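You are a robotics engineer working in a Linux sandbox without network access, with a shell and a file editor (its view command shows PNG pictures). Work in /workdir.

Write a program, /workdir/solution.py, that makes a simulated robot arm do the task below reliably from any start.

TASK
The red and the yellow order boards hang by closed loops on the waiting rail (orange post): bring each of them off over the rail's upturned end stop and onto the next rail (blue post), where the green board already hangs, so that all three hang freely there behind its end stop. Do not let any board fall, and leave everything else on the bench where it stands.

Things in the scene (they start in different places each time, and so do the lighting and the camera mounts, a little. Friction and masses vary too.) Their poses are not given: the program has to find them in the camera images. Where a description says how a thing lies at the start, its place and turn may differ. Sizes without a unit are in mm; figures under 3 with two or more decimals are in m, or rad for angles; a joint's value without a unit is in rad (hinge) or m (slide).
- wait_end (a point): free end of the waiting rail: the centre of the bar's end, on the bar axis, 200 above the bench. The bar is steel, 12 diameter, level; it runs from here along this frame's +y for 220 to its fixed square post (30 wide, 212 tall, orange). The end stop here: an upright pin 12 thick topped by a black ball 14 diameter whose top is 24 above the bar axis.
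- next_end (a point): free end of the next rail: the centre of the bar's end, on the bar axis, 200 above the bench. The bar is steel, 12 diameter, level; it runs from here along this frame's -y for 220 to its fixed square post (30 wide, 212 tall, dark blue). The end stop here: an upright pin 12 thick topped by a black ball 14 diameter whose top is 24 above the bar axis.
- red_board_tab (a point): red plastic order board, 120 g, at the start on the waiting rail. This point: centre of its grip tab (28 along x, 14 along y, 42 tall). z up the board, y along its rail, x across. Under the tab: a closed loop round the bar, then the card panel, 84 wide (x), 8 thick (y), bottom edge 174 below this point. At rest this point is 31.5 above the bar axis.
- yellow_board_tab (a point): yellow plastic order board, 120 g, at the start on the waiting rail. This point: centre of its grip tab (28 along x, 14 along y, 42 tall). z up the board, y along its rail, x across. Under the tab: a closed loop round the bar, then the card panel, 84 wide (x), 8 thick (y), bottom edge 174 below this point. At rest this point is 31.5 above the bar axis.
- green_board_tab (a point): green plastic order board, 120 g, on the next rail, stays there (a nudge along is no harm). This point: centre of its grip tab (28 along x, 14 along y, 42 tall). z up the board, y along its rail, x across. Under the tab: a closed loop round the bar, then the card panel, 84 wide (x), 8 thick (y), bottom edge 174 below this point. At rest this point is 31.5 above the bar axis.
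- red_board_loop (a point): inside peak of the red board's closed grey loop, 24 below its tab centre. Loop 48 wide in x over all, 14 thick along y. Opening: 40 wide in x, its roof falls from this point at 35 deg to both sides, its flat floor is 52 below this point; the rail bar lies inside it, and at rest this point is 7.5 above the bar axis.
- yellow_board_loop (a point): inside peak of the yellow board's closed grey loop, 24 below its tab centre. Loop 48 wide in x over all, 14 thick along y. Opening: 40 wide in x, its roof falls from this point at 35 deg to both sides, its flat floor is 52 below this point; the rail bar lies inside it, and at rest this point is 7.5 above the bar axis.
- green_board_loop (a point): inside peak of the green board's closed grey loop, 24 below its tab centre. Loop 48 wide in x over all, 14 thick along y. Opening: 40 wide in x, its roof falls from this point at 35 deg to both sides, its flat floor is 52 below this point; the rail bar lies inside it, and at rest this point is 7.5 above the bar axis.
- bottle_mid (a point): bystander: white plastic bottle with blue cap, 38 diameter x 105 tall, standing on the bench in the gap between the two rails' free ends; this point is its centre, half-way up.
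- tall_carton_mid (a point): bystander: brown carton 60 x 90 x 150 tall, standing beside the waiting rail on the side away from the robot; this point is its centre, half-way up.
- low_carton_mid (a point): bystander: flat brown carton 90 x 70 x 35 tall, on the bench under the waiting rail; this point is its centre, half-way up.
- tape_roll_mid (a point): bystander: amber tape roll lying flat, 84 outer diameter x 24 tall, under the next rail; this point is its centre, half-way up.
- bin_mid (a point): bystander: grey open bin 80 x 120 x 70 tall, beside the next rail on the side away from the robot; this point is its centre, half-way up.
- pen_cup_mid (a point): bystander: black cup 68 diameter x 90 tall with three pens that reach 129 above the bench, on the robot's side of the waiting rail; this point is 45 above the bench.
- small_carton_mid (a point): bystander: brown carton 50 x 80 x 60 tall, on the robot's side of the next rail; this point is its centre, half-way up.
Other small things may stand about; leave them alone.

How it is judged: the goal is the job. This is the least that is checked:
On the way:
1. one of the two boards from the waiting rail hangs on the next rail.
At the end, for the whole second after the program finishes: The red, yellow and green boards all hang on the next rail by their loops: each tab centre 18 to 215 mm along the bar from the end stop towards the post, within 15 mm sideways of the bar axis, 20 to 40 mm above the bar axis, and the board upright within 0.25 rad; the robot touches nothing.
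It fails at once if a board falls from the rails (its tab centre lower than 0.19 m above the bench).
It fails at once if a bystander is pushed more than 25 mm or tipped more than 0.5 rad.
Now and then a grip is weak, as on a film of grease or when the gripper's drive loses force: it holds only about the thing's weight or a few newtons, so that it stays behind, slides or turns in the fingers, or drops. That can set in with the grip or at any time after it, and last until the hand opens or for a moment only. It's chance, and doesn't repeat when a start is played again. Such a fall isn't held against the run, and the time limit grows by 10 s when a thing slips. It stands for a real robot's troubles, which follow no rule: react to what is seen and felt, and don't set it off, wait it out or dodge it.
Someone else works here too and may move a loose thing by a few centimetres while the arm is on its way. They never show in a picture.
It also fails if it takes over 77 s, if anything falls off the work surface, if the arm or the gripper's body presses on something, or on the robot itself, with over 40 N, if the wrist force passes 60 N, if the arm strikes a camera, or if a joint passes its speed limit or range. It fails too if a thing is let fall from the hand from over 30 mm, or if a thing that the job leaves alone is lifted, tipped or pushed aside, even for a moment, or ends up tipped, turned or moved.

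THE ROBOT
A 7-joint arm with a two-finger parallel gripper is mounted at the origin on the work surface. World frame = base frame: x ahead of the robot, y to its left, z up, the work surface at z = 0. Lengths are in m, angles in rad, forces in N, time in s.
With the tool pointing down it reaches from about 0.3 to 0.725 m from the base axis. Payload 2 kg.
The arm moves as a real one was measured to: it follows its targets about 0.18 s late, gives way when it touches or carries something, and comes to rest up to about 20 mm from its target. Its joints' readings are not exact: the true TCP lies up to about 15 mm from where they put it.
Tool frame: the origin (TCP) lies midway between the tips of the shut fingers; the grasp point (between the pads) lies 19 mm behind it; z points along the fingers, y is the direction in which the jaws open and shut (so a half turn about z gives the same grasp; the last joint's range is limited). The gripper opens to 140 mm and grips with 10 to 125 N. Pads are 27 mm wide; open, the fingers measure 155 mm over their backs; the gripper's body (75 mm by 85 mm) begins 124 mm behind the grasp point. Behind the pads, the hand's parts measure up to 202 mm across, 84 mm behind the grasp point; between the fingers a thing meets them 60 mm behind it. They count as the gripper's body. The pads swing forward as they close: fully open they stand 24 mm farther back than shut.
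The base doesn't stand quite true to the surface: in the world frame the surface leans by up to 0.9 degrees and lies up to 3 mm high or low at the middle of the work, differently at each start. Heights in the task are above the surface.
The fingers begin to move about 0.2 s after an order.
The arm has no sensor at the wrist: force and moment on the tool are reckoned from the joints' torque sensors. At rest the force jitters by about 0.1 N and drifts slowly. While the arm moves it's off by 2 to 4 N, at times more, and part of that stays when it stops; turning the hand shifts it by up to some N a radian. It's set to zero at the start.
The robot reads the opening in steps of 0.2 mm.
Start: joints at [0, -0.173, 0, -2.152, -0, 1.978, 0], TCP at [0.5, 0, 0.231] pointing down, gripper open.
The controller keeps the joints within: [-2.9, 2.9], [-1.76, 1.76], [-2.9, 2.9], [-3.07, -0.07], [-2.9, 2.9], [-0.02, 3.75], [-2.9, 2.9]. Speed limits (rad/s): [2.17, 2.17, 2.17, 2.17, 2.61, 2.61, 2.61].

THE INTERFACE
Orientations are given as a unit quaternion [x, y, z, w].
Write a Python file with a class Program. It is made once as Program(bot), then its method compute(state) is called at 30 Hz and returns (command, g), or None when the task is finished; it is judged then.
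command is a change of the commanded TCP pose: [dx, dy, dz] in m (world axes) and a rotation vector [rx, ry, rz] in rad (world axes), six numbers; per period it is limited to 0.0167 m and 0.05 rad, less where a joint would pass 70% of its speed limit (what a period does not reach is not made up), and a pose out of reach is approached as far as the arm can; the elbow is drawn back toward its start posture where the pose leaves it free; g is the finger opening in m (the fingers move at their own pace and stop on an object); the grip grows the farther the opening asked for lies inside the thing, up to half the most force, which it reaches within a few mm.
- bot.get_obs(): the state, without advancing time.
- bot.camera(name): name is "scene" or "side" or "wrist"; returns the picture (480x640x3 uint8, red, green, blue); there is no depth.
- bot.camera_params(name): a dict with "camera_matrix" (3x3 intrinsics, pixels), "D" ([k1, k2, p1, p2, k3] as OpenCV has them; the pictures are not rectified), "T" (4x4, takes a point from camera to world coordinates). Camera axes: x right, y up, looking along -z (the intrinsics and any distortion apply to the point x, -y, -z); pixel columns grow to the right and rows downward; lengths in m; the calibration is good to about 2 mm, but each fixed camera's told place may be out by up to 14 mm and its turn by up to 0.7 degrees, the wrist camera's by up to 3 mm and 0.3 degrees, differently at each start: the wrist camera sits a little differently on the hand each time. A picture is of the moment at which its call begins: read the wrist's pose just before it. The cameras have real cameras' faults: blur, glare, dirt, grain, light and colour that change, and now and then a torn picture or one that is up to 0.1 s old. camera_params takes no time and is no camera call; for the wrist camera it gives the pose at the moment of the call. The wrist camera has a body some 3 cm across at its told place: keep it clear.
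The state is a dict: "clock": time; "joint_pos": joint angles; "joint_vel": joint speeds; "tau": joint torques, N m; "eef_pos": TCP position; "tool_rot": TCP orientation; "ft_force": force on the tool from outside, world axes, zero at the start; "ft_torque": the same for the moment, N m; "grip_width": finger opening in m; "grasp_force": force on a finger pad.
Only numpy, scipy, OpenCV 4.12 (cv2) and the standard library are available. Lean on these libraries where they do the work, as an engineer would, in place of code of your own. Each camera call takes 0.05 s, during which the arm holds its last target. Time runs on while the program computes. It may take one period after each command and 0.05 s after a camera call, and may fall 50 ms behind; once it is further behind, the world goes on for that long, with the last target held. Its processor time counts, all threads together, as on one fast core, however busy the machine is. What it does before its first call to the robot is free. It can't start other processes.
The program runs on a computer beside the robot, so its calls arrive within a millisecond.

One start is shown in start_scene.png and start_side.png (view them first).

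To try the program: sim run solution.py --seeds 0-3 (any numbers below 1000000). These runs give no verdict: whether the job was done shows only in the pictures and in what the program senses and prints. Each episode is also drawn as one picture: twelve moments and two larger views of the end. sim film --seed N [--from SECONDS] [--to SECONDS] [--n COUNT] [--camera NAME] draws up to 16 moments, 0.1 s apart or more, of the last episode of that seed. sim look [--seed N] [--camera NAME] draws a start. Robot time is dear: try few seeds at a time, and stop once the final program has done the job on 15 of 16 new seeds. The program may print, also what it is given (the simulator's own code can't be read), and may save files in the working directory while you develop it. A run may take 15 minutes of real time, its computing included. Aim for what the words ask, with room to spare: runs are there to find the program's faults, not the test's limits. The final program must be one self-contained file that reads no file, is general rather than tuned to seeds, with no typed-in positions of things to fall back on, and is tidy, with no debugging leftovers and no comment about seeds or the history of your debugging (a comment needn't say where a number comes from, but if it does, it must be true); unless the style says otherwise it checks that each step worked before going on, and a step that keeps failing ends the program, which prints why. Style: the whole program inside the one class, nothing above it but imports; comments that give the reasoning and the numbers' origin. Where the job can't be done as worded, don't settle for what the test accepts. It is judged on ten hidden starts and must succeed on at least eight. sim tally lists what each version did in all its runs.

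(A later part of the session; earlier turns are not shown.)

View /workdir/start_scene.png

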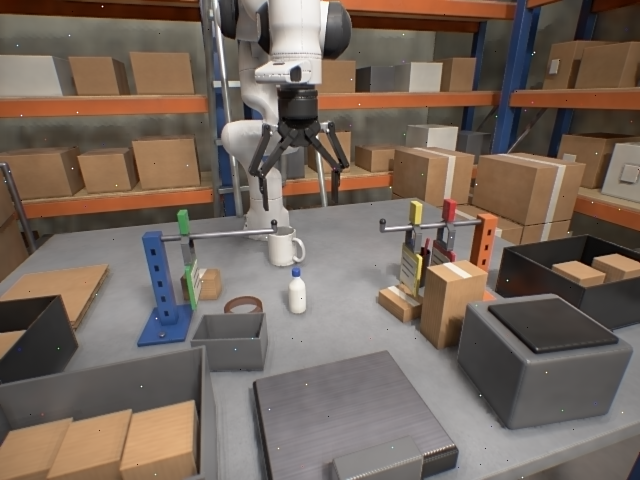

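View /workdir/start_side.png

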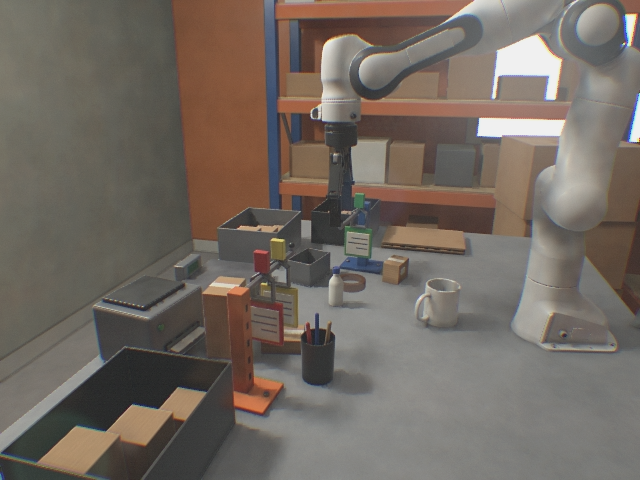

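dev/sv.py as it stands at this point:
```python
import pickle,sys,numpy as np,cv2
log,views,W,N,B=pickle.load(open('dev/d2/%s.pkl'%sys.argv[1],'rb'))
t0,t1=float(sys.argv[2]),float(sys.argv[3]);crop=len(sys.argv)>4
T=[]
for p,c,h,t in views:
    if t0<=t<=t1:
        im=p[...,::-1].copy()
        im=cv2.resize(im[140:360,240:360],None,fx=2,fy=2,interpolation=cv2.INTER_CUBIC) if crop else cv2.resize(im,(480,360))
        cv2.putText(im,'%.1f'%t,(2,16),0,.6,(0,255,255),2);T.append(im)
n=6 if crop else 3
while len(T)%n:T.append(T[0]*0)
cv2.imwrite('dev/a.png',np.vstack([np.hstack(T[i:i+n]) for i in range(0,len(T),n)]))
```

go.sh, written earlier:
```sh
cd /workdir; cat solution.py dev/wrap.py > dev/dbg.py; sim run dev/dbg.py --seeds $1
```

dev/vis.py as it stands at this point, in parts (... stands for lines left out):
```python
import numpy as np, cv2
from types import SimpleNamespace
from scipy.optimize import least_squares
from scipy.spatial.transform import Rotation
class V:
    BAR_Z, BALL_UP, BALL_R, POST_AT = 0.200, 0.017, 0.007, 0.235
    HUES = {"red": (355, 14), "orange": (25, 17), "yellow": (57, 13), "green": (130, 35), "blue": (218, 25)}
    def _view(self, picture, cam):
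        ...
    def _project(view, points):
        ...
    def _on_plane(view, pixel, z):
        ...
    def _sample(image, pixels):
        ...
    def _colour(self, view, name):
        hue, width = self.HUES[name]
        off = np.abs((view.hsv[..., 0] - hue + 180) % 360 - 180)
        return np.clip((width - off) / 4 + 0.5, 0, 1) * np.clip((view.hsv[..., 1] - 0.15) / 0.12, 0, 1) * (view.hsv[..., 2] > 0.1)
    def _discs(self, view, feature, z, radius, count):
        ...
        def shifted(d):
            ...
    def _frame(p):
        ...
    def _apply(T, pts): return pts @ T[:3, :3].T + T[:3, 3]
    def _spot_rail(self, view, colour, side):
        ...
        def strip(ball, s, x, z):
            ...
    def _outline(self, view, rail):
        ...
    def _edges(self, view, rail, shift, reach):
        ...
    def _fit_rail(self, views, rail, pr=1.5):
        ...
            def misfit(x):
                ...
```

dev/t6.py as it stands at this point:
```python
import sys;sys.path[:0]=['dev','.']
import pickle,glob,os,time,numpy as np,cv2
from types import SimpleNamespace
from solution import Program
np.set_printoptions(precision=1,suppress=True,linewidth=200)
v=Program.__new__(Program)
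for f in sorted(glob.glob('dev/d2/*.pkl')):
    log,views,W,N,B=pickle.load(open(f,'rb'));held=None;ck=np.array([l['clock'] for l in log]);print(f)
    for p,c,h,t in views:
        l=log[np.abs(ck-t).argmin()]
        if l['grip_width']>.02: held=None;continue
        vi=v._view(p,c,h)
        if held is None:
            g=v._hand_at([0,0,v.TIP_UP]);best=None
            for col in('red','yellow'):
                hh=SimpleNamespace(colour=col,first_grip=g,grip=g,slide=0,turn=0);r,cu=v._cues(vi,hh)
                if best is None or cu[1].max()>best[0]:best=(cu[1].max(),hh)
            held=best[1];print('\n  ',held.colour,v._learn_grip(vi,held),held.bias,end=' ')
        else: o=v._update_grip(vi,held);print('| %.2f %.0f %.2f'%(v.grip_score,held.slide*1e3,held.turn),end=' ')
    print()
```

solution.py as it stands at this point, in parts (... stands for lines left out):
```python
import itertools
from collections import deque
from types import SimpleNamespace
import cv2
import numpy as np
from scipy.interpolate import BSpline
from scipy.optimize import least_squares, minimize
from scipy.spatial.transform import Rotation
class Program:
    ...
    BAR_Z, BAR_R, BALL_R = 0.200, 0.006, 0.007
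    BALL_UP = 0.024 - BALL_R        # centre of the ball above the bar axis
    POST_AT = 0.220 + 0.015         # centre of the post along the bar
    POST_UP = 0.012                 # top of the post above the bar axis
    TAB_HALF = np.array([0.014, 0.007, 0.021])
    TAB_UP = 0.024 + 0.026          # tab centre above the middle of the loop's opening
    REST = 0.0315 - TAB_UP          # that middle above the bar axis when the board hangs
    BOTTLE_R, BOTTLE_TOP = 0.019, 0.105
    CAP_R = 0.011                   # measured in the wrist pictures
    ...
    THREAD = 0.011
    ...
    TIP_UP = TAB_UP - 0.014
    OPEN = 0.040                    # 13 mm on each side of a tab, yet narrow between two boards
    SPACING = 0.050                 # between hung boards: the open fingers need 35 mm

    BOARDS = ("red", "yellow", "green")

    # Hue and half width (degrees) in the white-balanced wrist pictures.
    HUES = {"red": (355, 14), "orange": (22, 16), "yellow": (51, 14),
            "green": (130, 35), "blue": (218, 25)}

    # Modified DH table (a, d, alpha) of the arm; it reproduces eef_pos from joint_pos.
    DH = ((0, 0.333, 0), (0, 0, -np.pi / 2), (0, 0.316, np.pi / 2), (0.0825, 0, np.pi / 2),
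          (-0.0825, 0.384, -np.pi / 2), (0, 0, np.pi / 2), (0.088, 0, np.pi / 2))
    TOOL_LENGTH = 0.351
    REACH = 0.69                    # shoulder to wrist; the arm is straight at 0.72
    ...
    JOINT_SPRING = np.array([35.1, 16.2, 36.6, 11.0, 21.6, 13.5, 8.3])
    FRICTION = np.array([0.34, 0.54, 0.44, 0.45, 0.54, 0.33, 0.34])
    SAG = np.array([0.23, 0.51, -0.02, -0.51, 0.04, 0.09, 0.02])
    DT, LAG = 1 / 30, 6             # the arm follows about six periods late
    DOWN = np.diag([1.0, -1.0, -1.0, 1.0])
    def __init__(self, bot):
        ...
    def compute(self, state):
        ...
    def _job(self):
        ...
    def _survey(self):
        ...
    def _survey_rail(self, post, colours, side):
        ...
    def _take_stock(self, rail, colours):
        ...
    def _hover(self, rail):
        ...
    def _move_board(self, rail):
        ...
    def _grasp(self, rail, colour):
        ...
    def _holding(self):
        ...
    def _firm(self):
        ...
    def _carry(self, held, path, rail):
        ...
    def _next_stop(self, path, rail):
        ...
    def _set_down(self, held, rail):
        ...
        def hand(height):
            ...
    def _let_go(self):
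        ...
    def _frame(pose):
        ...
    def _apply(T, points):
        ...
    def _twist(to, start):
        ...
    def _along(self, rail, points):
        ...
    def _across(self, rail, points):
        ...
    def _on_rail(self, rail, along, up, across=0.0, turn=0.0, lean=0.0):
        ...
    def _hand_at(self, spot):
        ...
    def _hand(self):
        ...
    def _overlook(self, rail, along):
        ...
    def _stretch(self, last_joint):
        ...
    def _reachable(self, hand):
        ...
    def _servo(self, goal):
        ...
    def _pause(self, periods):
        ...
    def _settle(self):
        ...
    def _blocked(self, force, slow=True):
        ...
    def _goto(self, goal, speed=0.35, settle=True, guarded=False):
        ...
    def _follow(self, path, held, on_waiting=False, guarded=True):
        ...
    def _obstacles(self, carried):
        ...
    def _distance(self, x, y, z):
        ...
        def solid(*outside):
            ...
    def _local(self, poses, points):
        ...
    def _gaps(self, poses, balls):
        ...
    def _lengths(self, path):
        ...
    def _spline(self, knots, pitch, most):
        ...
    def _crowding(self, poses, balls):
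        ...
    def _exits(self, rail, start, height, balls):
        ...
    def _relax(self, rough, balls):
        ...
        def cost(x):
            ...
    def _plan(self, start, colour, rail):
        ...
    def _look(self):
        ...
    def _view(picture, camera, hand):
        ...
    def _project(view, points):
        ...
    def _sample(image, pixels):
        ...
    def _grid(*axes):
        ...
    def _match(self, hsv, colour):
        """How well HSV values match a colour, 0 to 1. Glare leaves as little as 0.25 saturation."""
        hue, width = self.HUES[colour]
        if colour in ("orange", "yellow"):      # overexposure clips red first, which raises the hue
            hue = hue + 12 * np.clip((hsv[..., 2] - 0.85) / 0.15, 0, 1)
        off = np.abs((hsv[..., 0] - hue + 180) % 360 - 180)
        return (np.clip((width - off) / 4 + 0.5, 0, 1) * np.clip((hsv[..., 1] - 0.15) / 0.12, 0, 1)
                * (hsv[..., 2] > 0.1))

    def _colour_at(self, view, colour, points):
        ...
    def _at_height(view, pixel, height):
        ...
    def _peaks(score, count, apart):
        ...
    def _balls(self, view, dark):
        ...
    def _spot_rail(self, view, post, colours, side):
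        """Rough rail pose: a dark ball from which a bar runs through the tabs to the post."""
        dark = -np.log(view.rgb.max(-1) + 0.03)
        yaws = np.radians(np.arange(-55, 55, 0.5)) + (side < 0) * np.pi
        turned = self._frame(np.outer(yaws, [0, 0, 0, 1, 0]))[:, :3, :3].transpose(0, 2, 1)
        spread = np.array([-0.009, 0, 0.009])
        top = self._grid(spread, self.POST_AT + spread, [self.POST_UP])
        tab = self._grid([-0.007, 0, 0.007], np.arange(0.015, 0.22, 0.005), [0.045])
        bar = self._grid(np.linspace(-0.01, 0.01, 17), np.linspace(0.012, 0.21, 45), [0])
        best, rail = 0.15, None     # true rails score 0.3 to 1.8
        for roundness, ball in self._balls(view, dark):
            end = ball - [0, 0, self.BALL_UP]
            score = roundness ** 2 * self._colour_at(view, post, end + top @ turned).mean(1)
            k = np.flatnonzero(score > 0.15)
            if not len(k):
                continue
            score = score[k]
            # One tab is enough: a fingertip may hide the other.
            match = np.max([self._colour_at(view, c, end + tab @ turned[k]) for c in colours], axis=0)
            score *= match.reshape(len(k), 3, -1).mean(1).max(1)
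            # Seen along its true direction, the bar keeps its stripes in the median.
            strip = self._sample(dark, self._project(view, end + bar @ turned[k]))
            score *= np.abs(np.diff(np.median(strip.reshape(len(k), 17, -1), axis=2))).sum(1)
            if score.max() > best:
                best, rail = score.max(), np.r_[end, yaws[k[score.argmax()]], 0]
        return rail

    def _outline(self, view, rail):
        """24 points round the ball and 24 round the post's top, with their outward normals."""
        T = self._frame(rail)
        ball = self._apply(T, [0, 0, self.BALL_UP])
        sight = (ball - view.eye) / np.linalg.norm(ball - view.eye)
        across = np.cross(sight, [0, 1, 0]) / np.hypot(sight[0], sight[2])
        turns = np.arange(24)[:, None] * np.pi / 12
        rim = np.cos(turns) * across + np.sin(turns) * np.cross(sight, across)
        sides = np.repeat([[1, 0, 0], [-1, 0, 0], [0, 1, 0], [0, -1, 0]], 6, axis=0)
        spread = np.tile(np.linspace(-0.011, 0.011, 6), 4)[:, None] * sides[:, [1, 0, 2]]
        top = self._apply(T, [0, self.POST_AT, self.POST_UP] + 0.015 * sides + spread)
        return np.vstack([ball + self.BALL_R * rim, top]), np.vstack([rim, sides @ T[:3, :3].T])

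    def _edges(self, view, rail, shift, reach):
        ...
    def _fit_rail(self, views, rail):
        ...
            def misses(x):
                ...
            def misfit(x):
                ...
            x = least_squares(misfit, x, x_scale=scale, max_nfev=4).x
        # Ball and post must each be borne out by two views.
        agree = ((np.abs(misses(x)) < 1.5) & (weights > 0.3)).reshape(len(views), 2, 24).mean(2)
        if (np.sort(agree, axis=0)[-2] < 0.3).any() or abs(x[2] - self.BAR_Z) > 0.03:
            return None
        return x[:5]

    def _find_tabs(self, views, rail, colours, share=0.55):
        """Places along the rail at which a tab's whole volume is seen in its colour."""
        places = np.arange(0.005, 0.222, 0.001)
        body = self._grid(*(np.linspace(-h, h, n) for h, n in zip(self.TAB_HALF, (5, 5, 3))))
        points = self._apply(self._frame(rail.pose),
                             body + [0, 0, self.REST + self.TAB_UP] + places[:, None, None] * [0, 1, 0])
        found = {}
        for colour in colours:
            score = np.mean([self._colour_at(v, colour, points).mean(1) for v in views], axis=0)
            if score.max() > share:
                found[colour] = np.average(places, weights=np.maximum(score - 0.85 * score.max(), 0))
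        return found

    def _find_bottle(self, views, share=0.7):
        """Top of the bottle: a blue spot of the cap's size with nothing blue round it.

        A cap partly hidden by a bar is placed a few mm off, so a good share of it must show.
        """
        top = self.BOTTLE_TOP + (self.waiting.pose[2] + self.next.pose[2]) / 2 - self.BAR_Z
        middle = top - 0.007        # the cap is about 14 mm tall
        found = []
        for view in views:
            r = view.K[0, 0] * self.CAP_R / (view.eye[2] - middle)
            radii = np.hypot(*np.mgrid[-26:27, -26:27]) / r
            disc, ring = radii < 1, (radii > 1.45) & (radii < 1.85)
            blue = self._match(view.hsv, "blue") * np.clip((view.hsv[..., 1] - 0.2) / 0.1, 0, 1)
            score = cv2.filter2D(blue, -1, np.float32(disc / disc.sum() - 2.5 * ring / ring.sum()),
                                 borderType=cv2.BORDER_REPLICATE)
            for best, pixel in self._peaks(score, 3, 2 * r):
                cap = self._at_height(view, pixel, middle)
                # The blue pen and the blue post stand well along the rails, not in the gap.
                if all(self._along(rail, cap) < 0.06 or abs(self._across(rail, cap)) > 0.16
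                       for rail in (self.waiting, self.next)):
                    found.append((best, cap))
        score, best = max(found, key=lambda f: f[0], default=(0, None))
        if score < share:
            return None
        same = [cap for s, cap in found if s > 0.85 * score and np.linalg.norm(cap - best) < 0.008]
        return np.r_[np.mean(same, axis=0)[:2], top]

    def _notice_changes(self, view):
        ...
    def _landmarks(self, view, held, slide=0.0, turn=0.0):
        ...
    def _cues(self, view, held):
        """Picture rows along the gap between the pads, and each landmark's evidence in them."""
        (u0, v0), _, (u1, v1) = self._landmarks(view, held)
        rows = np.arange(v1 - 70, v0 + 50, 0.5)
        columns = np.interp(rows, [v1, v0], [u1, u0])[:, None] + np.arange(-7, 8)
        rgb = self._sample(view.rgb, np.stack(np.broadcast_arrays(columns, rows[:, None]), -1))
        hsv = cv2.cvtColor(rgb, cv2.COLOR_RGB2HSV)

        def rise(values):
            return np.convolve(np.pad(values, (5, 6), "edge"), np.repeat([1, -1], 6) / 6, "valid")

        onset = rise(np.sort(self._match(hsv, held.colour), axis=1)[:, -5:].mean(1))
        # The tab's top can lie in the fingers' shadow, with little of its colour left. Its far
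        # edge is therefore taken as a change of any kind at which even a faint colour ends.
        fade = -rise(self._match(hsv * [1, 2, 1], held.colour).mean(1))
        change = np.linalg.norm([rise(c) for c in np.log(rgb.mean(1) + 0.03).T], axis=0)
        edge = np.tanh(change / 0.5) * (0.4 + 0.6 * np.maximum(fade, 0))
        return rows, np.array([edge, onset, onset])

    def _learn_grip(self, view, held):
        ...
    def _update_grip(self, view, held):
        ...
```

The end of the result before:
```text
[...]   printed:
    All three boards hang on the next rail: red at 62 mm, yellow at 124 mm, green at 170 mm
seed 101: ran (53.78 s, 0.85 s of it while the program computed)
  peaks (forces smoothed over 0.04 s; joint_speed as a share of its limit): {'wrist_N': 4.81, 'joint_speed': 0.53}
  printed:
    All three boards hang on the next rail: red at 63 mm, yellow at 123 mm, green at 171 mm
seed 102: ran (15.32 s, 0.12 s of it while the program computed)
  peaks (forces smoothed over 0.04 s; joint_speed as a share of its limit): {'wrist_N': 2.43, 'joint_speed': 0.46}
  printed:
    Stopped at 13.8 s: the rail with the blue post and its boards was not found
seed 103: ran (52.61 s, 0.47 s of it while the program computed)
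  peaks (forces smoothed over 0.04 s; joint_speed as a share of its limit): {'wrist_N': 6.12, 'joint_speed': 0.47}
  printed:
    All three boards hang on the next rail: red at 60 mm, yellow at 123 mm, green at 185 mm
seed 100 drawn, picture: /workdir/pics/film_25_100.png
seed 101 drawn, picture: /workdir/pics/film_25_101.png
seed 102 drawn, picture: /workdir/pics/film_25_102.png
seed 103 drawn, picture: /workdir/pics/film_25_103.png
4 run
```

```bash
cd /workdir && bash dev/go.sh 102 | tee dev/o.txt; python3 dev/sv.py $(grep -o 'tag .*' dev/o.txt | cut -c5-) 0 20
```

View /workdir/dev/a.png

View /workdir/pics/film_25_103.png

```text
seed 102: ran (15.33 s, 0.13 s of it while the program computed)
  peaks (forces smoothed over 0.04 s; joint_speed as a share of its limit): {'wrist_N': 2.43, 'joint_speed': 0.46}
  printed:
    tag 1.18650
    9.1 rail [ 527.2  -90.8  195.2 3040.    16. ]
    9.1 tabs {}
    13.8 rail [ 526.1  -92.7  202.2 3033.2  -16.9]
    13.8 tabs {}
    Stopped at 13.8 s: the rail with the blue post and its boards was not found
seed 102 drawn, picture: /workdir/pics/film_26_102.png
1 run
```

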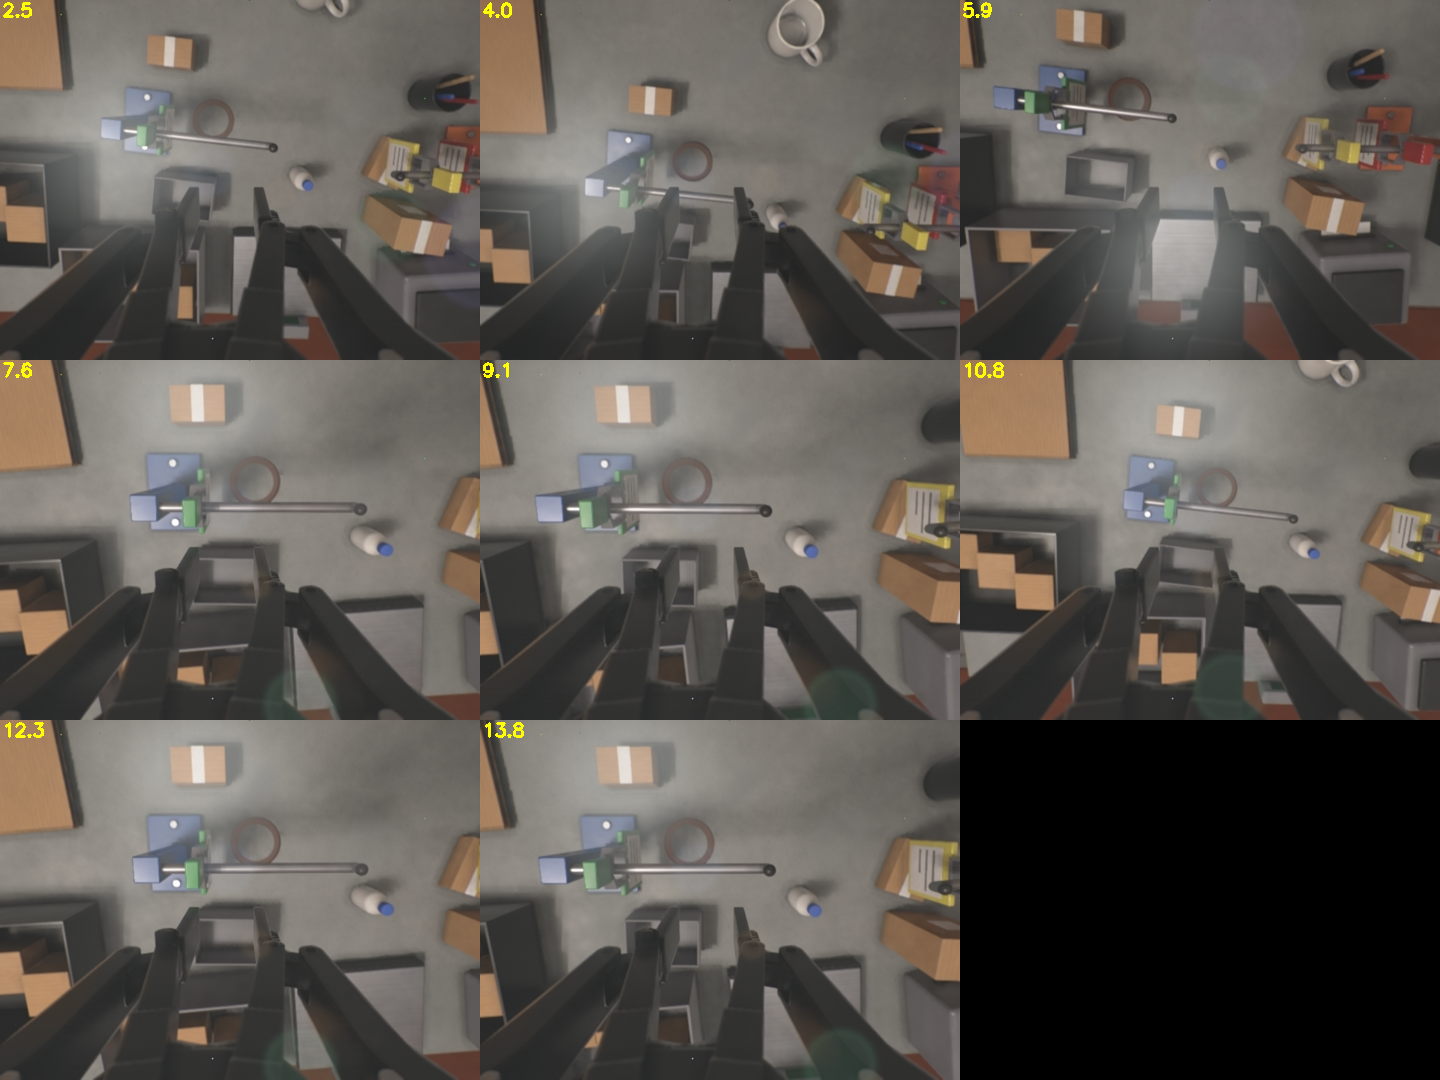

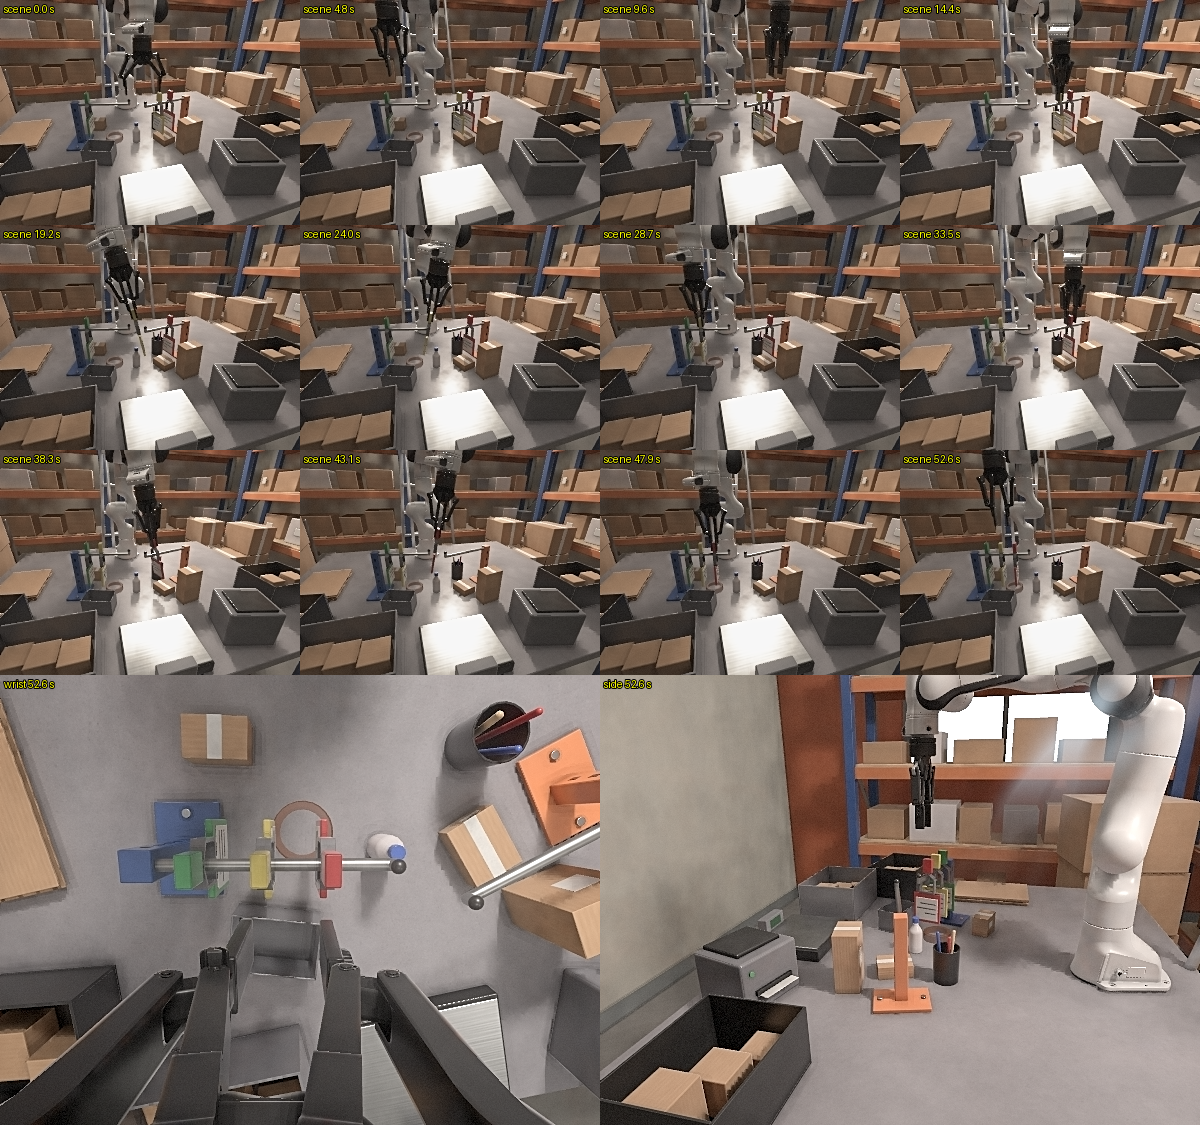

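```bash
cd /workdir && cat > dev/t8.py <<'E'
import sys;sys.path[:0]=['dev','.']
import pickle,glob,os,time,numpy as np,cv2
from types import SimpleNamespace
from solution import Program
np.set_printoptions(precision=2,suppress=True,linewidth=200)
v=Program.__new__(Program)
log,views,W,N,B=pickle.load(open('dev/d2/1.18650.pkl','rb'))
w=[v._view(*x[:3]) for x in views];rows=[]
for idx in ((2,3,4),(5,6,7)):
    vs=[w[i] for i in idx];r=v._fit_rail(vs,v._spot_rail(vs[0],'blue',('green',),-1));print(r*1e3);row=[]
    for vi in vs:
        P=v._apply(v._frame(r),[[0,.172,.052],[0,.235,.012]]);print(v._sample(vi.hsv,v._project(vi,P)[None])[0].ravel(),np.percentile(vi.hsv[:250,:,1],[25,50,75]))
        p=v._project(vi,v._outline(vi,r)[0]);at,out,wt=v._edges(vi,r,np.zeros(2),3)
        for sl,h in((slice(0,24),18),(slice(24,48),35)):
            c=p[sl].mean(0);k=120/h;M=np.array([[k,0,120-k*c[0]],[0,k,120-k*c[1]]])
            im=cv2.warpAffine((vi.rgb[...,::-1]*400).clip(0,255).astype(np.uint8),M,(240,240))
            for q,a,ww in zip(p[sl],at[sl],wt[sl]):
                cv2.circle(im,tuple(np.rint((q-c)*k+120).astype(int)),1,(0,255,0),-1);cv2.circle(im,tuple(np.rint((a-c)*k+120).astype(int)),int(1+3*ww),(0,0,255),1)
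            row.append(im)
    rows.append(np.hstack(row))
cv2.imwrite('dev/a.png',np.vstack(rows))
E
python3 dev/t8.py
```

View /workdir/dev/a.png

```text
[ 527.21  -90.84  195.23 3039.96   15.95]
[137.42   0.23   0.27 223.19   0.29   0.63] [0.01 0.02 0.05]
[159.01   0.13   0.42 225.58   0.24   0.8 ] [0.03 0.05 0.08]
[156.43   0.14   0.39 226.48   0.21   0.78] [0.01 0.02 0.05]
[ 526.14  -92.68  202.17 3033.16  -16.9 ]
[170.92   0.22   0.53 222.85   0.31   0.77] [0.07 0.08 0.11]
[141.71   0.29   0.6  226.73   0.24   0.8 ] [0.04 0.06 0.09]
[143.86   0.22   0.59 226.15   0.21   0.77] [0.01 0.02 0.05]
```

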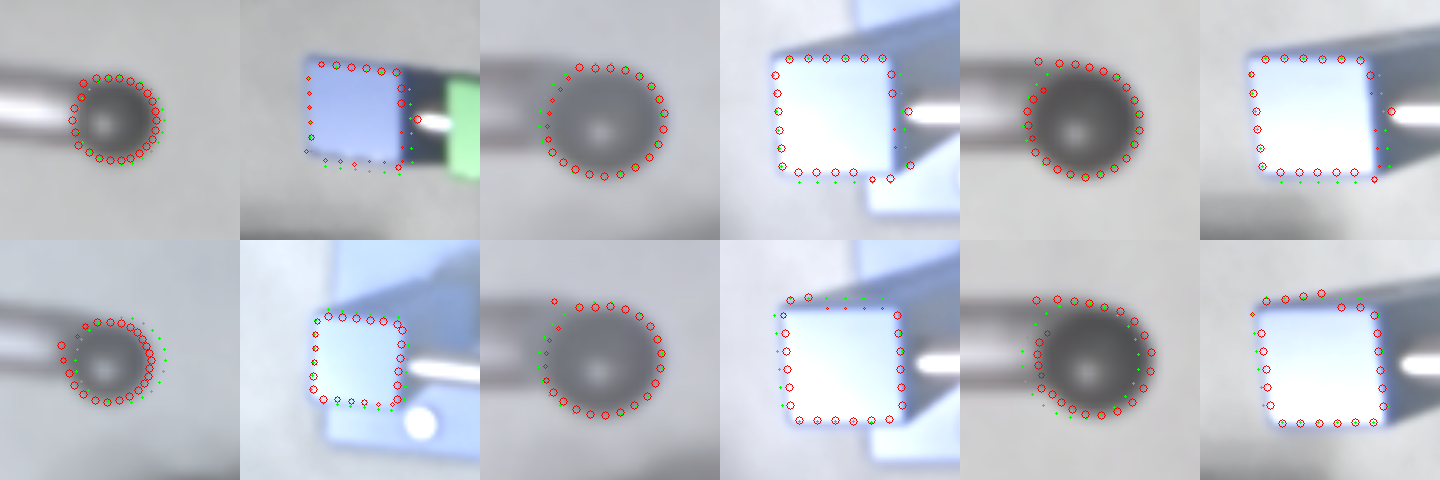

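```bash
cd /workdir && cp solution.py dev/old.py && python3 - <<'E'
s=open('solution.py').read()
def rep(a,b):
    global s
    assert a in s,a
    s=s.replace(a,b)
i=s.index('    def _outline');j=s.index('    def _find_tabs')
s=s[:i]+'''    def _outline(self, view, rail, inset):
        """Pixels of 24 points round the ball and 24 round the post's top, each drawn inwards."""
        T = self._frame(rail)
        ball = self._apply(T, [0, 0, self.BALL_UP])
        sight = (ball - view.eye) / np.linalg.norm(ball - view.eye)
        across = np.cross(sight, [0, 1, 0]) / np.hypot(sight[0], sight[2])
        turns = np.arange(24)[:, None] * np.pi / 12
        rim = np.cos(turns) * across + np.sin(turns) * np.cross(sight, across)
        sides = np.repeat([[1, 0, 0], [-1, 0, 0], [0, 1, 0], [0, -1, 0]], 6, axis=0)
        spread = np.tile(np.linspace(-0.010, 0.010, 6), 4)[:, None] * sides[:, [1, 0, 2]]
        top = self._apply(T, [0, self.POST_AT, self.POST_UP] + (0.015 - inset[1]) * sides + spread)
        return self._project(view, np.vstack([ball + (self.BALL_R - inset[0]) * rim, top]))

    def _edges(self, view, rail, inset, shift, reach):
        """Picture edges within reach (pixels) of the outline: places, normals and weights."""
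        at = self._outline(view, rail, inset)
        out = self._outline(view, rail, inset - 0.001) - at
        out /= np.linalg.norm(out, axis=1, keepdims=True)
        at += shift
        steps = np.arange(-reach - 1, reach + 1.01, 0.25)
        profile = self._sample(view.rgb, at[:, None] + out[:, None] * steps[:, None])
        change, steps = profile[:, 8:] - profile[:, :-8], steps[4:-4]
        strength = np.linalg.norm(change, axis=2)
        strength[:24] = np.maximum(change[:24].sum(2), 0) / np.sqrt(3)   # the ball is the darker side
        k = (strength * np.exp(-0.35 * (steps / reach) ** 2)).argmax(1)
        peak = strength[np.arange(48), k]
        crest = np.maximum(strength - 0.7 * peak[:, None], 1e-9) * (np.abs(steps - steps[k, None]) <= 1)
        inside = ((at > 6) & (at < [634, 474])).all(1) & (np.abs(steps[k]) < reach)
        return (at + out * (crest @ steps / crest.sum(1))[:, None], out,
                np.minimum(peak / (0.3 * view.level), 1) * inside)

    def _fit_rail(self, views, rail):
        """Fits the rail to the outlines of ball and post in all views; None if they disagree.

        Their known distance gives the height. The bar may slope by about the bench's lean, blur
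        and bevels may shrink either outline by a millimetre or so, and each view may shift by a
        pixel or two for the errors of the joint readings.
        """
        x = np.r_[rail, np.zeros(2 + 2 * len(views))]       # pose, two insets, the views' shifts
        leeway = np.r_[0.02, 0.001, 0.001, np.full(2 * len(views), 1.5)]
        for reach in (12, 8, 5, 4, 3):
            at, out, weights = map(np.array, zip(*(self._edges(view, x[:5], x[5:7], shift, reach)
                                                   for view, shift in zip(views, x[7:].reshape(-1, 2)))))

            def misses(x):
                model = np.array([self._outline(view, x[:5], x[5:7]) for view in views])
                return ((model + x[7:].reshape(-1, 1, 2) - at) * out).sum(2)

            def misfit(x):
                miss = misses(x) * weights      # capped, so that a wrong edge has little say
                return np.r_[(miss / np.hypot(1, 2.5 * miss / reach)).ravel(), x[4:] / leeway]

            x = least_squares(misfit, x, x_scale=np.r_[0.001, 0.001, 0.001, 0.004, leeway], max_nfev=5).x
        # Ball and post must each be borne out by two views.
        agree = ((np.abs(misses(x)) < 1.5) & (weights > 0.2)).reshape(len(views), 2, 24).mean(2)
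        if (np.sort(agree, axis=0)[-2] < 0.3).any() or abs(x[2] - self.BAR_Z) > 0.03:
            return None
        return x[:5]

'''+s[j:]
rep("np.clip((hsv[..., 1] - 0.15) / 0.12, 0, 1)","np.clip((hsv[..., 1] - 0.07) / 0.1, 0, 1)")
rep("Glare leaves as little as 0.25 saturation.","Glare leaves as little as 0.13 saturation.")
rep('"green": (130, 35)','"green": (137, 40)')
rep("hsv * [1, 2, 1]","hsv * [1, 1.3, 1]")
rep("(view.hsv[..., 1] - 0.2) / 0.1","(view.hsv[..., 1] - 0.15) / 0.1")
rep("best, rail = 0.15, None     # true rails score 0.3 to 1.8","best, rail = 0.06, None     # a true rail scores about 1, and a tenth of that in glare")
rep("k = np.flatnonzero(score > 0.15)","k = np.flatnonzero(score > 0.1)")
open('solution.py','w').write(s)
E
cat > dev/t9.py <<'E'
import sys;sys.path[:0]=['dev','.']
import pickle,glob,os,time,numpy as np,cv2
from types import SimpleNamespace as NS
import solution,old
np.set_printoptions(precision=1,suppress=True,linewidth=200)
for mod in (old,solution):
  v=mod.Program.__new__(mod.Program);E=[]
  for f in sorted(glob.glob('dev/d2/*.pkl')):
    log,views,W,N,B=pickle.load(open(f,'rb'));ck=np.array([l['clock'] for l in log])
    w=[v._view(*x[:3]) for x in views[:9]];hi=[i for i in range(len(w)-2) if w[i].hand[2,3]>.4 and w[i+1].hand[2,3]<.37];R={};txt=''
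    for i in hi:
        a=('blue',('green',),-1) if w[i].hand[1,3]<0 else ('orange',('red','yellow'),1)
        r=v._fit_rail(w[i:i+3],v._spot_rail(w[i],*a));R[a[2]]=NS(pose=r,boards={});txt+=' %s %s'%(r*1e3,np.array(list(v._find_tabs(w[i+1:i+3],R[a[2]],a[1]).values()))*1e3)
    if len(R)==2:
        v.waiting,v.next=R[1],R[-1];txt+=' B%s'%(v._find_bottle(w[:6])*1e3)
        g=np.array([l['grip_width']<.016 for l in log]);on=np.flatnonzero(np.diff(g*1)==1)+3;off=np.flatnonzero(np.diff(g*1)==-1)-1
        h=lambda r,p:p[2]-v._on_rail(r,v._along(r,p),0)[2]
        e=[1e3*(h(R[-1],log[b]['eef_pos'])-h(R[1],log[a]['eef_pos'])) for a,b in zip(on,off) if np.linalg.norm(log[a]['eef_pos']-log[b]['eef_pos'])>.1 and v._along(R[1],log[a]['eef_pos'])>0 and v._along(R[-1],log[b]['eef_pos'])>.04]
        txt+=' e%s'%np.array(e);E+=e
    print(f[7:14],txt)
  print(np.mean(E),np.std(E))
E
OMP_NUM_THREADS=1 python3 dev/t9.py; sed -i "s/v.grip_score/0/;s/slide=0,turn=0/slide=0,turn=0,trim=0/;s/'| %.2f %.0f %.2f'%(0,/'| %d %.0f %.2f'%(o,/" dev/t6.py; python3 dev/t6.py
```

```text
1.14814  [ 463.1 -141.8  202.2 3284.8   16.2] [168.6] [555.2 104.9 210.8 266.9 -13.7] [ 65.4 146.1] B[469.   18.8 111.5] e[-0.2 -0.5]
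1.15918  [ 534.6    0.5  209.3 2934.3   -2.3] [175.1] [579.7  11.4 209.  121.4   5.1] [142.4  68.8] B[603.7 -33.1 114.2] e[-1.7 -1.6]
1.16751  [ 538.2  -88.9  209.8 3104.8    7.6] [179.7] [ 589.8  133.6  210.7 -167.4  -15. ] [ 63.1 161.5] B[525.8   4.4 115.3] e[-1.9 -3.4]
1.16932  [ 481.7  -43.5  199.2 2887.5    9.5] [167.7] [538.1  56.3 206.1 113.5  -9.1] [165.6  77.9] B[477.1  39.4 107.6] e[0.8 0. ]
1.17051  [ 542.3 -140.7  206.  3074.2   12. ] [176.1] [637.6 157.4 205.4 532.7  -8.5] [ 56.8 159.7] B[494.5 -14.3 110.7] e[-1.8 -2.6]
1.17089  [ 410.5 -166.7  198.2 2952.    19.7] [167.6] [482.6 190.4 204.7 375.8 -17.5] [152.5  58.1] B[623.  -15.2 106.5] e[-0.4 -0.6]
1.17461  [ 465.9  -95.8  199.7 2897.3   13.8] [175.5] [ 453.8  -50.9  206.4 -113.   -12.7] [153.7  68.3] B[468.1 -76.9 108. ] e[1.8 1.1]
1.17836  [ 463.8  -57.7  203.3 2962.5   25.7] [181.4] [532.3 143.5 205.7  41.1 -13.7] [ 68.  159.5] B[544.1 -32.9 109.5] e[-0.7]
1.18650  [ 527.2  -90.8  195.2 3040.    16. ] [] [ 526.1  -92.7  202.2 3033.2  -16.9] []
-0.7771181335514169 1.3714908798172274
1.14814  [ 463.3 -141.5  201.7 3287.9   22.2] [167.7] [555.3 104.9 211.8 267.7 -18.4] [ 65.3 146. ] B[468.8  18.7 111.8] e[ 0.2 -0.1]
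1.15918  [ 534.8    0.6  207.  2933.1   16.4] [174.9] [580.3  10.7 207.5 123.2 -10.9] [142.5  70. ] B[604.7 -33.  112.2] e[-4.3 -4.2]
1.16751  [ 538.4  -88.9  208.8 3103.3   16.8] [178.1] [ 589.4  133.5  212.3 -170.1  -21.3] [ 63.2 160.8] B[526.6   5.5 115.6] e[-0.7 -2.3]
1.16932  [ 481.7  -43.   198.4 2888.    17.5] [167.5] [537.8  56.5 208.1 112.1 -15.1] [164.7  77.5] B[477.   39.3 108.2] e[2.2 1.4]
1.17051  [ 542.5 -140.3  204.8 3074.5   23.1] [175.5] [637.3 157.4 208.  529.2 -20.4] [ 56.3 159.2] B[494.5 -14.7 111.4] e[ 0.  -1.3]
1.17089  [ 410.3 -166.4  199.6 2952.6   14.9] [167.] [481.9 190.4 209.5 370.7 -47.4] [151.5  57.2] B[621.7 -14.5 109.5] e[ 1.8 -1.5]
1.17461  [ 465.9  -95.7  199.9 2899.1   15.4] [174.3] [ 453.6  -51.   206.7 -116.5  -12.1] [153.8  68.9] B[468.1 -76.9 108.3] e[1.8 1.2]
1.17836  [ 463.6  -57.5  204.8 2962.4   24.1] [179.5] [531.8 143.9 209.   38.9 -30. ] [ 67.4 158.4] B[544.2 -33.1 111.9] e[-1.5]
1.18650  [ 526.9  -91.1  198.3 3033.9   12.4] [182.3] [ 527.   -91.7  197.6 3033.    16.5] [182.]
-0.48439920222573274 1.9773507617860644
dev/d2/1.14814.pkl

   red None [-5.2 -2.8  5.5] | 1 0 0.00 | 1 -24 -0.10 
   red None [-3.2 -0.8  6. ] | 1 0 0.00 | 1 -0 0.00 | 1 0 -0.00 
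   yellow None [-6.2 -4.8  4. ] | 1 0 0.00 | 1 0 -0.00 | 1 -0 0.00 | 1 0 0.00 
dev/d2/1.15918.pkl

   yellow None [-2.7 -0.3 -1.5] | 1 0 0.00 | 1 0 0.00 | 1 -0 -0.00 
   red None [-6.7 -2.3  4. ] | 1 0 0.00 | 1 0 0.00 | 1 0 0.00 | 1 0 0.00 
dev/d2/1.16751.pkl

   red None [-3.7 -2.3  2. ] | 1 0 0.00 | 1 0 0.00 | 1 0 0.00 
   yellow None [-4.7 -3.8 -0.5] | 1 0 0.00 | 1 0 -0.00 | 1 0 -0.00 | 1 0 -0.00 
dev/d2/1.16932.pkl

   yellow None [-4.7 -1.8  3.5] | 1 0 -0.00 | 1 0 0.00 | 1 0 0.00 
   red None [-5.7 -3.3  3. ] | 1 0 0.00 | 1 -0 -0.00 | 1 -0 0.00 | 1 -0 0.00 
dev/d2/1.17051.pkl

   red None [1.8 1.7 2. ] | 1 0 0.00 | 1 0 0.00 | 1 0 0.00 
   yellow None [0.8 0.7 1.5] | 1 -31 0.00 
   yellow None [-0.2  0.7  1.5] | 1 0 0.00 | 1 0 0.00 | 1 0 0.00 | 1 0 0.00 
dev/d2/1.17089.pkl

   yellow None [-4.7 -1.3  5.5] | 1 -28 0.00 
   yellow None [-4.7 -2.3  5. ] | 1 0 0.00 | 1 0 -0.00 | 1 0 -0.00 
   red None [-5.7 -4.8  7.5] | 1 -28 0.00 
   red None [-5.7 -4.8  7. ] | 1 0 0.00 | 1 0 0.00 | 1 0 0.00 | 1 0 0.00 
dev/d2/1.17461.pkl

   yellow None [-5.2 -1.3  4. ] | 1 0 0.00 | 1 0 0.00 | 1 0 -0.00 
   red None [-5.2 -1.8  5. ] | 1 0 0.00 | 1 0 -0.00 | 1 -0 0.00 | 1 0 0.00 
dev/d2/1.17836.pkl

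   red None [-4.2 -3.3  8. ] | 1 0 0.00 | 1 0 0.00 | 1 0 0.00 
   red None [-10.7  -6.8   0. ] | 1 0 0.00 | 1 0 0.00 
   yellow None [-6.2 -5.8 -2. ] | 1 0 0.00 | 1 0 -0.00 | 1 0 -0.00 | 1 0 -0.00 
dev/d2/1.18650.pkl
```

```bash
cd /workdir && for p in 0.008 0.004 0.002; do sed "s/leeway = np.r_\[0.02,/leeway = np.r_[$p,/" solution.py > dev/old.py; echo $p; sed 's/for mod in (old,solution)/for mod in (old,)/' dev/t9.py > dev/t9b.py; OMP_NUM_THREADS=1 python3 dev/t9b.py; done
```

```text
0.008
1.14814  [ 463.  -141.7  203.4 3285.3   11.3] [167.1] [555.5 104.7 210.4 269.   -9. ] [ 65.7 146.4] B[468.8  18.8 111.9] e[-0.9 -1.1]
1.15918  [ 534.6    0.5  208.2 2934.2    7.9] [174.5] [580.5  10.5 206.6 124.   -3.2] [142.9  70.4] B[604.6 -33.  112.4] e[-4.8 -4.7]
1.16751  [ 538.1  -89.2  210.9 3105.1    5.1] [177.3] [ 589.5  133.3  211.3 -169.5  -15.8] [ 63.5 161.1] B[526.6   5.4 116.1] e[-2.1 -3.8]
1.16932  [ 481.4  -43.2  200.2 2889.5    6.3] [166.8] [537.9  56.4 207.1 113.1  -7.5] [165.1  77.9] B[477.   39.3 108.6] e[1.3 0.5]
1.17051  [ 542.3 -140.5  206.4 3076.    12.4] [174.9] [637.5 157.3 206.7 530.8 -11.9] [ 56.6 159.7] B[494.5 -14.7 111.6] e[-1.1 -2.2]
1.17089  [ 410.2 -166.5  200.4 2953.    10.2] [166.7] [482.6 190.3 204.8 374.4 -15. ] [152.6  58.2] B[622.4 -15.3 107.6] e[-1.3 -1.8]
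1.17461  [ 465.7  -95.8  201.1 2900.     7.5] [173.8] [ 453.6  -51.2  206.  -115.8   -6.3] [154.2  69.2] B[468.1 -76.9 108.6] e[1.2 0.7]
1.17836  [ 463.4  -57.8  206.4 2963.2   13.3] [178.8] [532.3 143.4 206.1  41.1 -13.9] [ 68.3 159.4] B[544.3 -33.3 111.3] e[-2.7]
1.18650  [ 526.8  -91.2  199.  3034.4    8.2] [182.1] [ 526.8  -91.8  198.7 3034.1    8.9] [181.6]
-1.536476067318676 1.890464385783763
0.004
1.14814  [ 462.9 -141.9  204.8 3284.8    3.7] [166.7] [555.7 104.6 209.4 269.9  -3. ] [ 66.1 146.8] B[468.8  18.8 112.1] e[-1.9 -2.1]
1.15918  [ 534.5    0.3  208.9 2934.9    2.7] [174.2] [580.5  10.5 206.3 124.3  -0.9] [143.   70.6] B[604.6 -33.  112.6] e[-5. -5.]
1.16751  [ 538.   -89.3  211.5 3105.6    1.6] [177.1] [ 589.8  133.1  209.3 -168.3   -6.3] [ 63.9 161.7] B[526.7   5.6 115.4] e[-3.7 -4.7]
1.16932  [ 481.3  -43.3  200.9 2890.     2. ] [166.6] [538.1  56.2 206.4 113.9  -2.5] [165.4  78.2] B[477.   39.3 108.6] e[0.8 0.2]
1.17051  [ 542.1 -140.6  207.6 3077.3    4.2] [174.5] [637.8 157.2 205.6 532.1  -4.5] [ 57.1 160.1] B[494.5 -14.7 111.6] e[-2.1 -3. ]
1.17089  [ 410.1 -166.6  201.4 2953.5    4.6] [166.3] [483.  190.2 202.7 376.2  -3. ] [153.2  58.6] B[622.6 -15.5 107.1] e[-3.1 -2.8]
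1.17461  [ 465.6  -95.9  201.9 2900.6    2.6] [173.6] [ 453.7  -51.3  205.5 -115.2   -2.2] [154.3  69.4] B[468.  -76.9 108.7] e[0.8 0.3]
1.17836  [ 463.2  -57.9  207.6 2964.     4.9] [178.4] [532.6 143.1 204.1  42.6  -3.4] [ 68.8 160.1] B[544.4 -33.4 110.9] e[-3.7]
1.18650  [ 526.7  -91.3  199.7 3034.9    3.7] [181.9] [ 526.7  -91.9  199.5 3034.9    3.2] [181.3]
-2.3247594852394005 1.9754510034988235
0.002
1.14814  [ 462.8 -141.9  205.4 3284.9    1. ] [166.5] [555.8 104.5 209.1 270.2  -0.8] [ 66.2 146.9] B[468.8  18.8 112.2] e[-2.3 -2.5]
1.15918  [ 534.5    0.3  209.2 2935.2    0.7] [174.] [580.5  10.5 206.3 124.4  -0.2] [143.1  70.6] B[604.5 -33.  112.7] e[-5.1 -5.2]
1.16751  [ 537.9  -89.3  211.7 3105.8    0.4] [177.] [ 589.9  132.9  208.1 -167.5   -1.4] [ 64.1 162. ] B[526.7   5.7 114.9] e[-4.7 -5.3]
1.16932  [ 481.2  -43.4  201.1 2890.2    0.5] [166.5] [538.1  56.2 206.1 114.1  -0.7] [165.5  78.3] B[477.   39.3 108.6] e[0.6 0.1]
1.17051  [ 542.  -140.6  208.1 3077.7    1.1] [174.3] [637.9 157.2 205.  532.6  -1.3] [ 57.2 160.3] B[494.5 -14.7 111.6] e[-2.5 -3.2]
1.17089  [ 410.1 -166.7  202.1 2953.8    1.4] [166.1] [483.1 190.1 202.  376.7  -0.4] [153.4  58.7] B[622.6 -15.5 107. ] e[-3.9 -3.5]
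1.17461  [ 465.6  -95.9  202.2 2900.9    0.7] [173.5] [ 453.7  -51.4  205.4 -114.9   -0.6] [154.4  69.5] B[468.  -76.9 108.8] e[0.7 0.2]
1.17836  [ 463.2  -58.   208.1 2964.4    1.4] [178.2] [532.7 143.  203.5  43.1  -0.7] [ 69.  160.3] B[544.4 -33.4 110.8] e[-4.2]
1.18650  [ 526.6  -91.3  200.1 3035.2    1.2] [181.8] [ 526.7  -92.   199.8 3035.2    0.9] [181.3]
-2.7163027982811707 2.0934662578279357
```

```bash
cd /workdir && sed -i "s/leeway = np.r_\[0.02,/leeway = np.r_[0.01,/" solution.py && sim run solution.py --seeds 102 | grep -v drawn; sim run solution.py --seeds 200-203
```

```text
seed 102: ran (49.59 s, 0.39 s of it while the program computed)
  peaks (forces smoothed over 0.04 s; joint_speed as a share of its limit): {'wrist_N': 4.49, 'joint_speed': 0.46}
  printed:
    All three boards hang on the next rail: red at 63 mm, yellow at 125 mm, green at 181 mm
1 run
seed 200: ran (52.05 s, 0.48 s of it while the program computed)
  peaks (forces smoothed over 0.04 s; joint_speed as a share of its limit): {'wrist_N': 3.91, 'joint_speed': 0.46}
  printed:
    All three boards hang on the next rail: red at 64 mm, yellow at 125 mm, green at 171 mm
seed 201: stopped at 87.00 s: out of time (87.0 s, 1.97 s of it while the program computed)
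  peaks (forces smoothed over 0.04 s; joint_speed as a share of its limit): {'wrist_N': 8.66, 'joint_speed': 0.61}
  printed:
    The grip on the red board is weak: setting it back.
    The red board caught on something and was drawn back.
    The grip on the yellow board is weak: setting it back.
    The grip on the yellow board is weak: setting it back.
    The grip on the yellow board is weak: setting it back.
seed 202: ran (47.59 s, 0.46 s of it while the program computed)
  peaks (forces smoothed over 0.04 s; joint_speed as a share of its limit): {'wrist_N': 3.8, 'joint_speed': 0.46}
  printed:
    All three boards hang on the next rail: red at 64 mm, yellow at 115 mm, green at 161 mm
seed 203: ran (61.01 s, 0.84 s of it while the program computed)
  peaks (forces smoothed over 0.04 s; joint_speed as a share of its limit): {'wrist_N': 4.32, 'joint_speed': 0.57}
  printed:
    The grip on the yellow board is weak: setting it back.
    All three boards hang on the next rail: red at 120 mm, yellow at 63 mm, green at 168 mm
seed 200 drawn, picture: /workdir/pics/film_31_200.png
seed 201 drawn, picture: /workdir/pics/film_31_201.png
seed 202 drawn, picture: /workdir/pics/film_31_202.png
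seed 203 drawn, picture: /workdir/pics/film_31_203.png
4 run
```

View /workdir/pics/film_31_201.png

```bash
cd /workdir && bash dev/go.sh 201 | tee dev/o.txt
```

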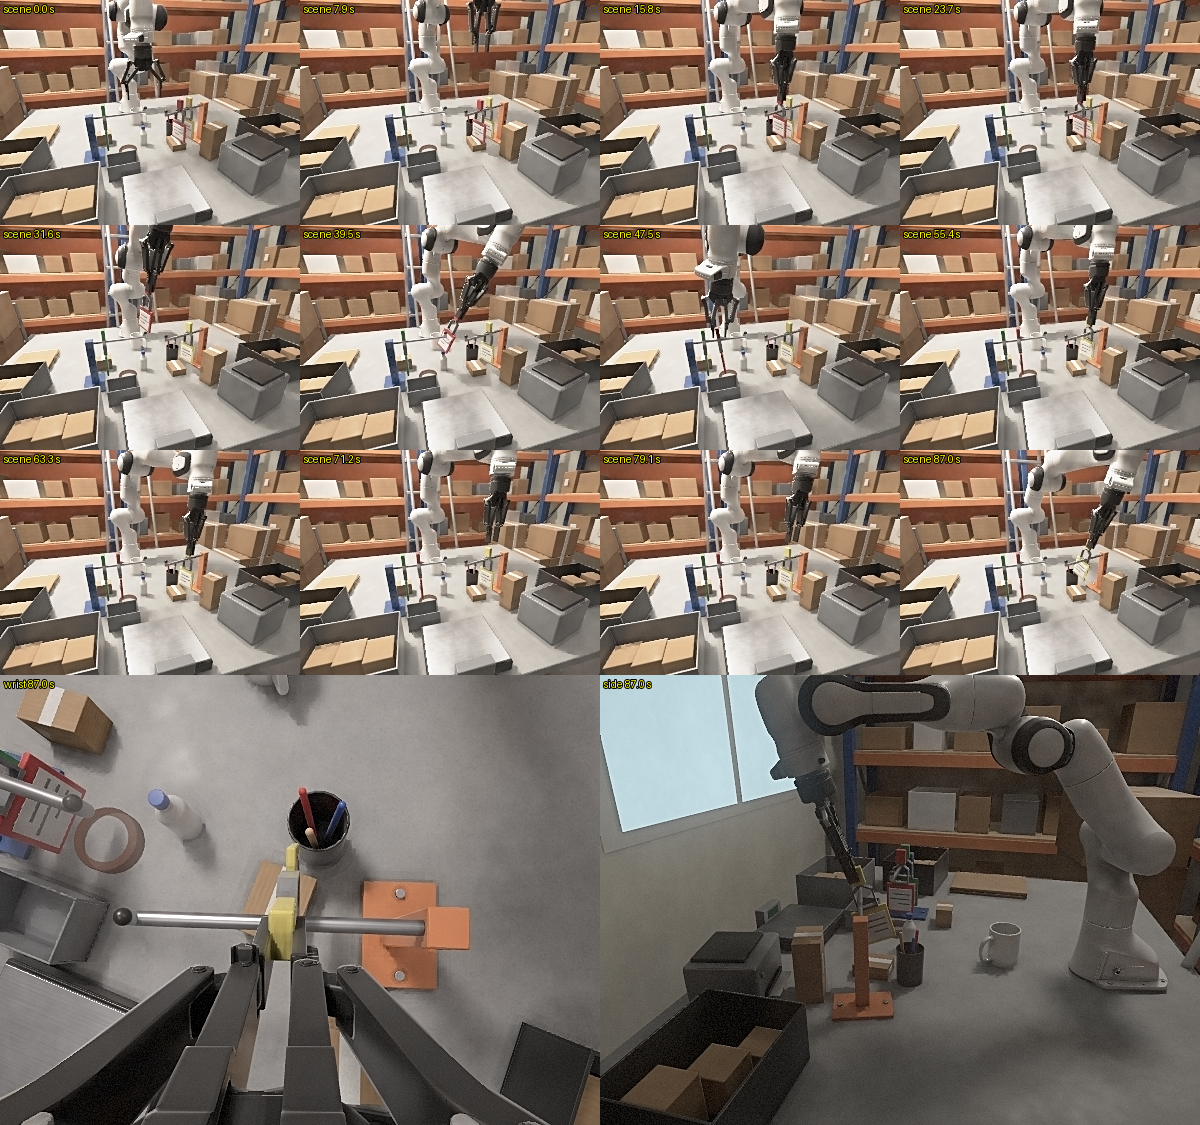

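```text
seed 201: ran (62.12 s, 0.92 s of it while the program computed)
  peaks (forces smoothed over 0.04 s; joint_speed as a share of its limit): {'wrist_N': 5.63, 'joint_speed': 0.46}
  printed:
    tag 1.19144
    5.4 rail [ 552.3  -12.   200.8 3138.3    7.9]
    5.4 tabs {'green': 177.2}
    10.1 rail None
    14.9 rail None
    19.5 rail [616.5  61.6 205.5 303.4 -18. ]
    19.5 tabs {'red': 77.9, 'yellow': 130.8}
    19.5 bottle [504.4 -12.7 108.1]
    21.1 tabs {'red': 77.6, 'yellow': 132.2}
    21.1 plan rail 3.9 bottle 12.2 flank 32 lean -0.47 0.00 z 0.29
    21.5 tabs {'red': 77.7}
    29.5 leg (164, None) rail 7.7 bottle 48.8 flank 31 err [7.2 2.7 3.4] dF [2.8 2.6 3.9]
    35.3 leg (173, None) rail 4.0 bottle 11.1 flank 83 err [4.7 7.1 3.2] dF [3.2 3.5 2.8]
    37.6 down at 120: lowest -0.8
    40.8 tabs {'yellow': 131.2}
    40.8 plan rail 4.2 bottle 12.3 flank 30 lean -0.47 0.00 z 0.29
    41.2 tabs {'yellow': 131.2}
    46.8 leg (25, None) rail 9.9 bottle 100.8 flank 29 err [1.3 1.4 1. ] dF [2.4 2.5 2.7]
    50.7 leg (157, None) rail 7.4 bottle 48.8 flank 42 err [7.8 2.5 3.3] dF [2.9 2.9 2.7]
    55.8 leg (162, None) rail 3.7 bottle 11.0 flank 83 err [4.7 6.8 3.3] dF [2.6 3.2 3.2]
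    58.1 down at 60: lowest -1.1
    60.7 tabs {'red': 123.3, 'yellow': 62.4, 'green': 176.7}
    All three boards hang on the next rail: red at 123 mm, yellow at 62 mm, green at 177 mm
seed 201 drawn, picture: /workdir/pics/film_32_201.png
1 run
```

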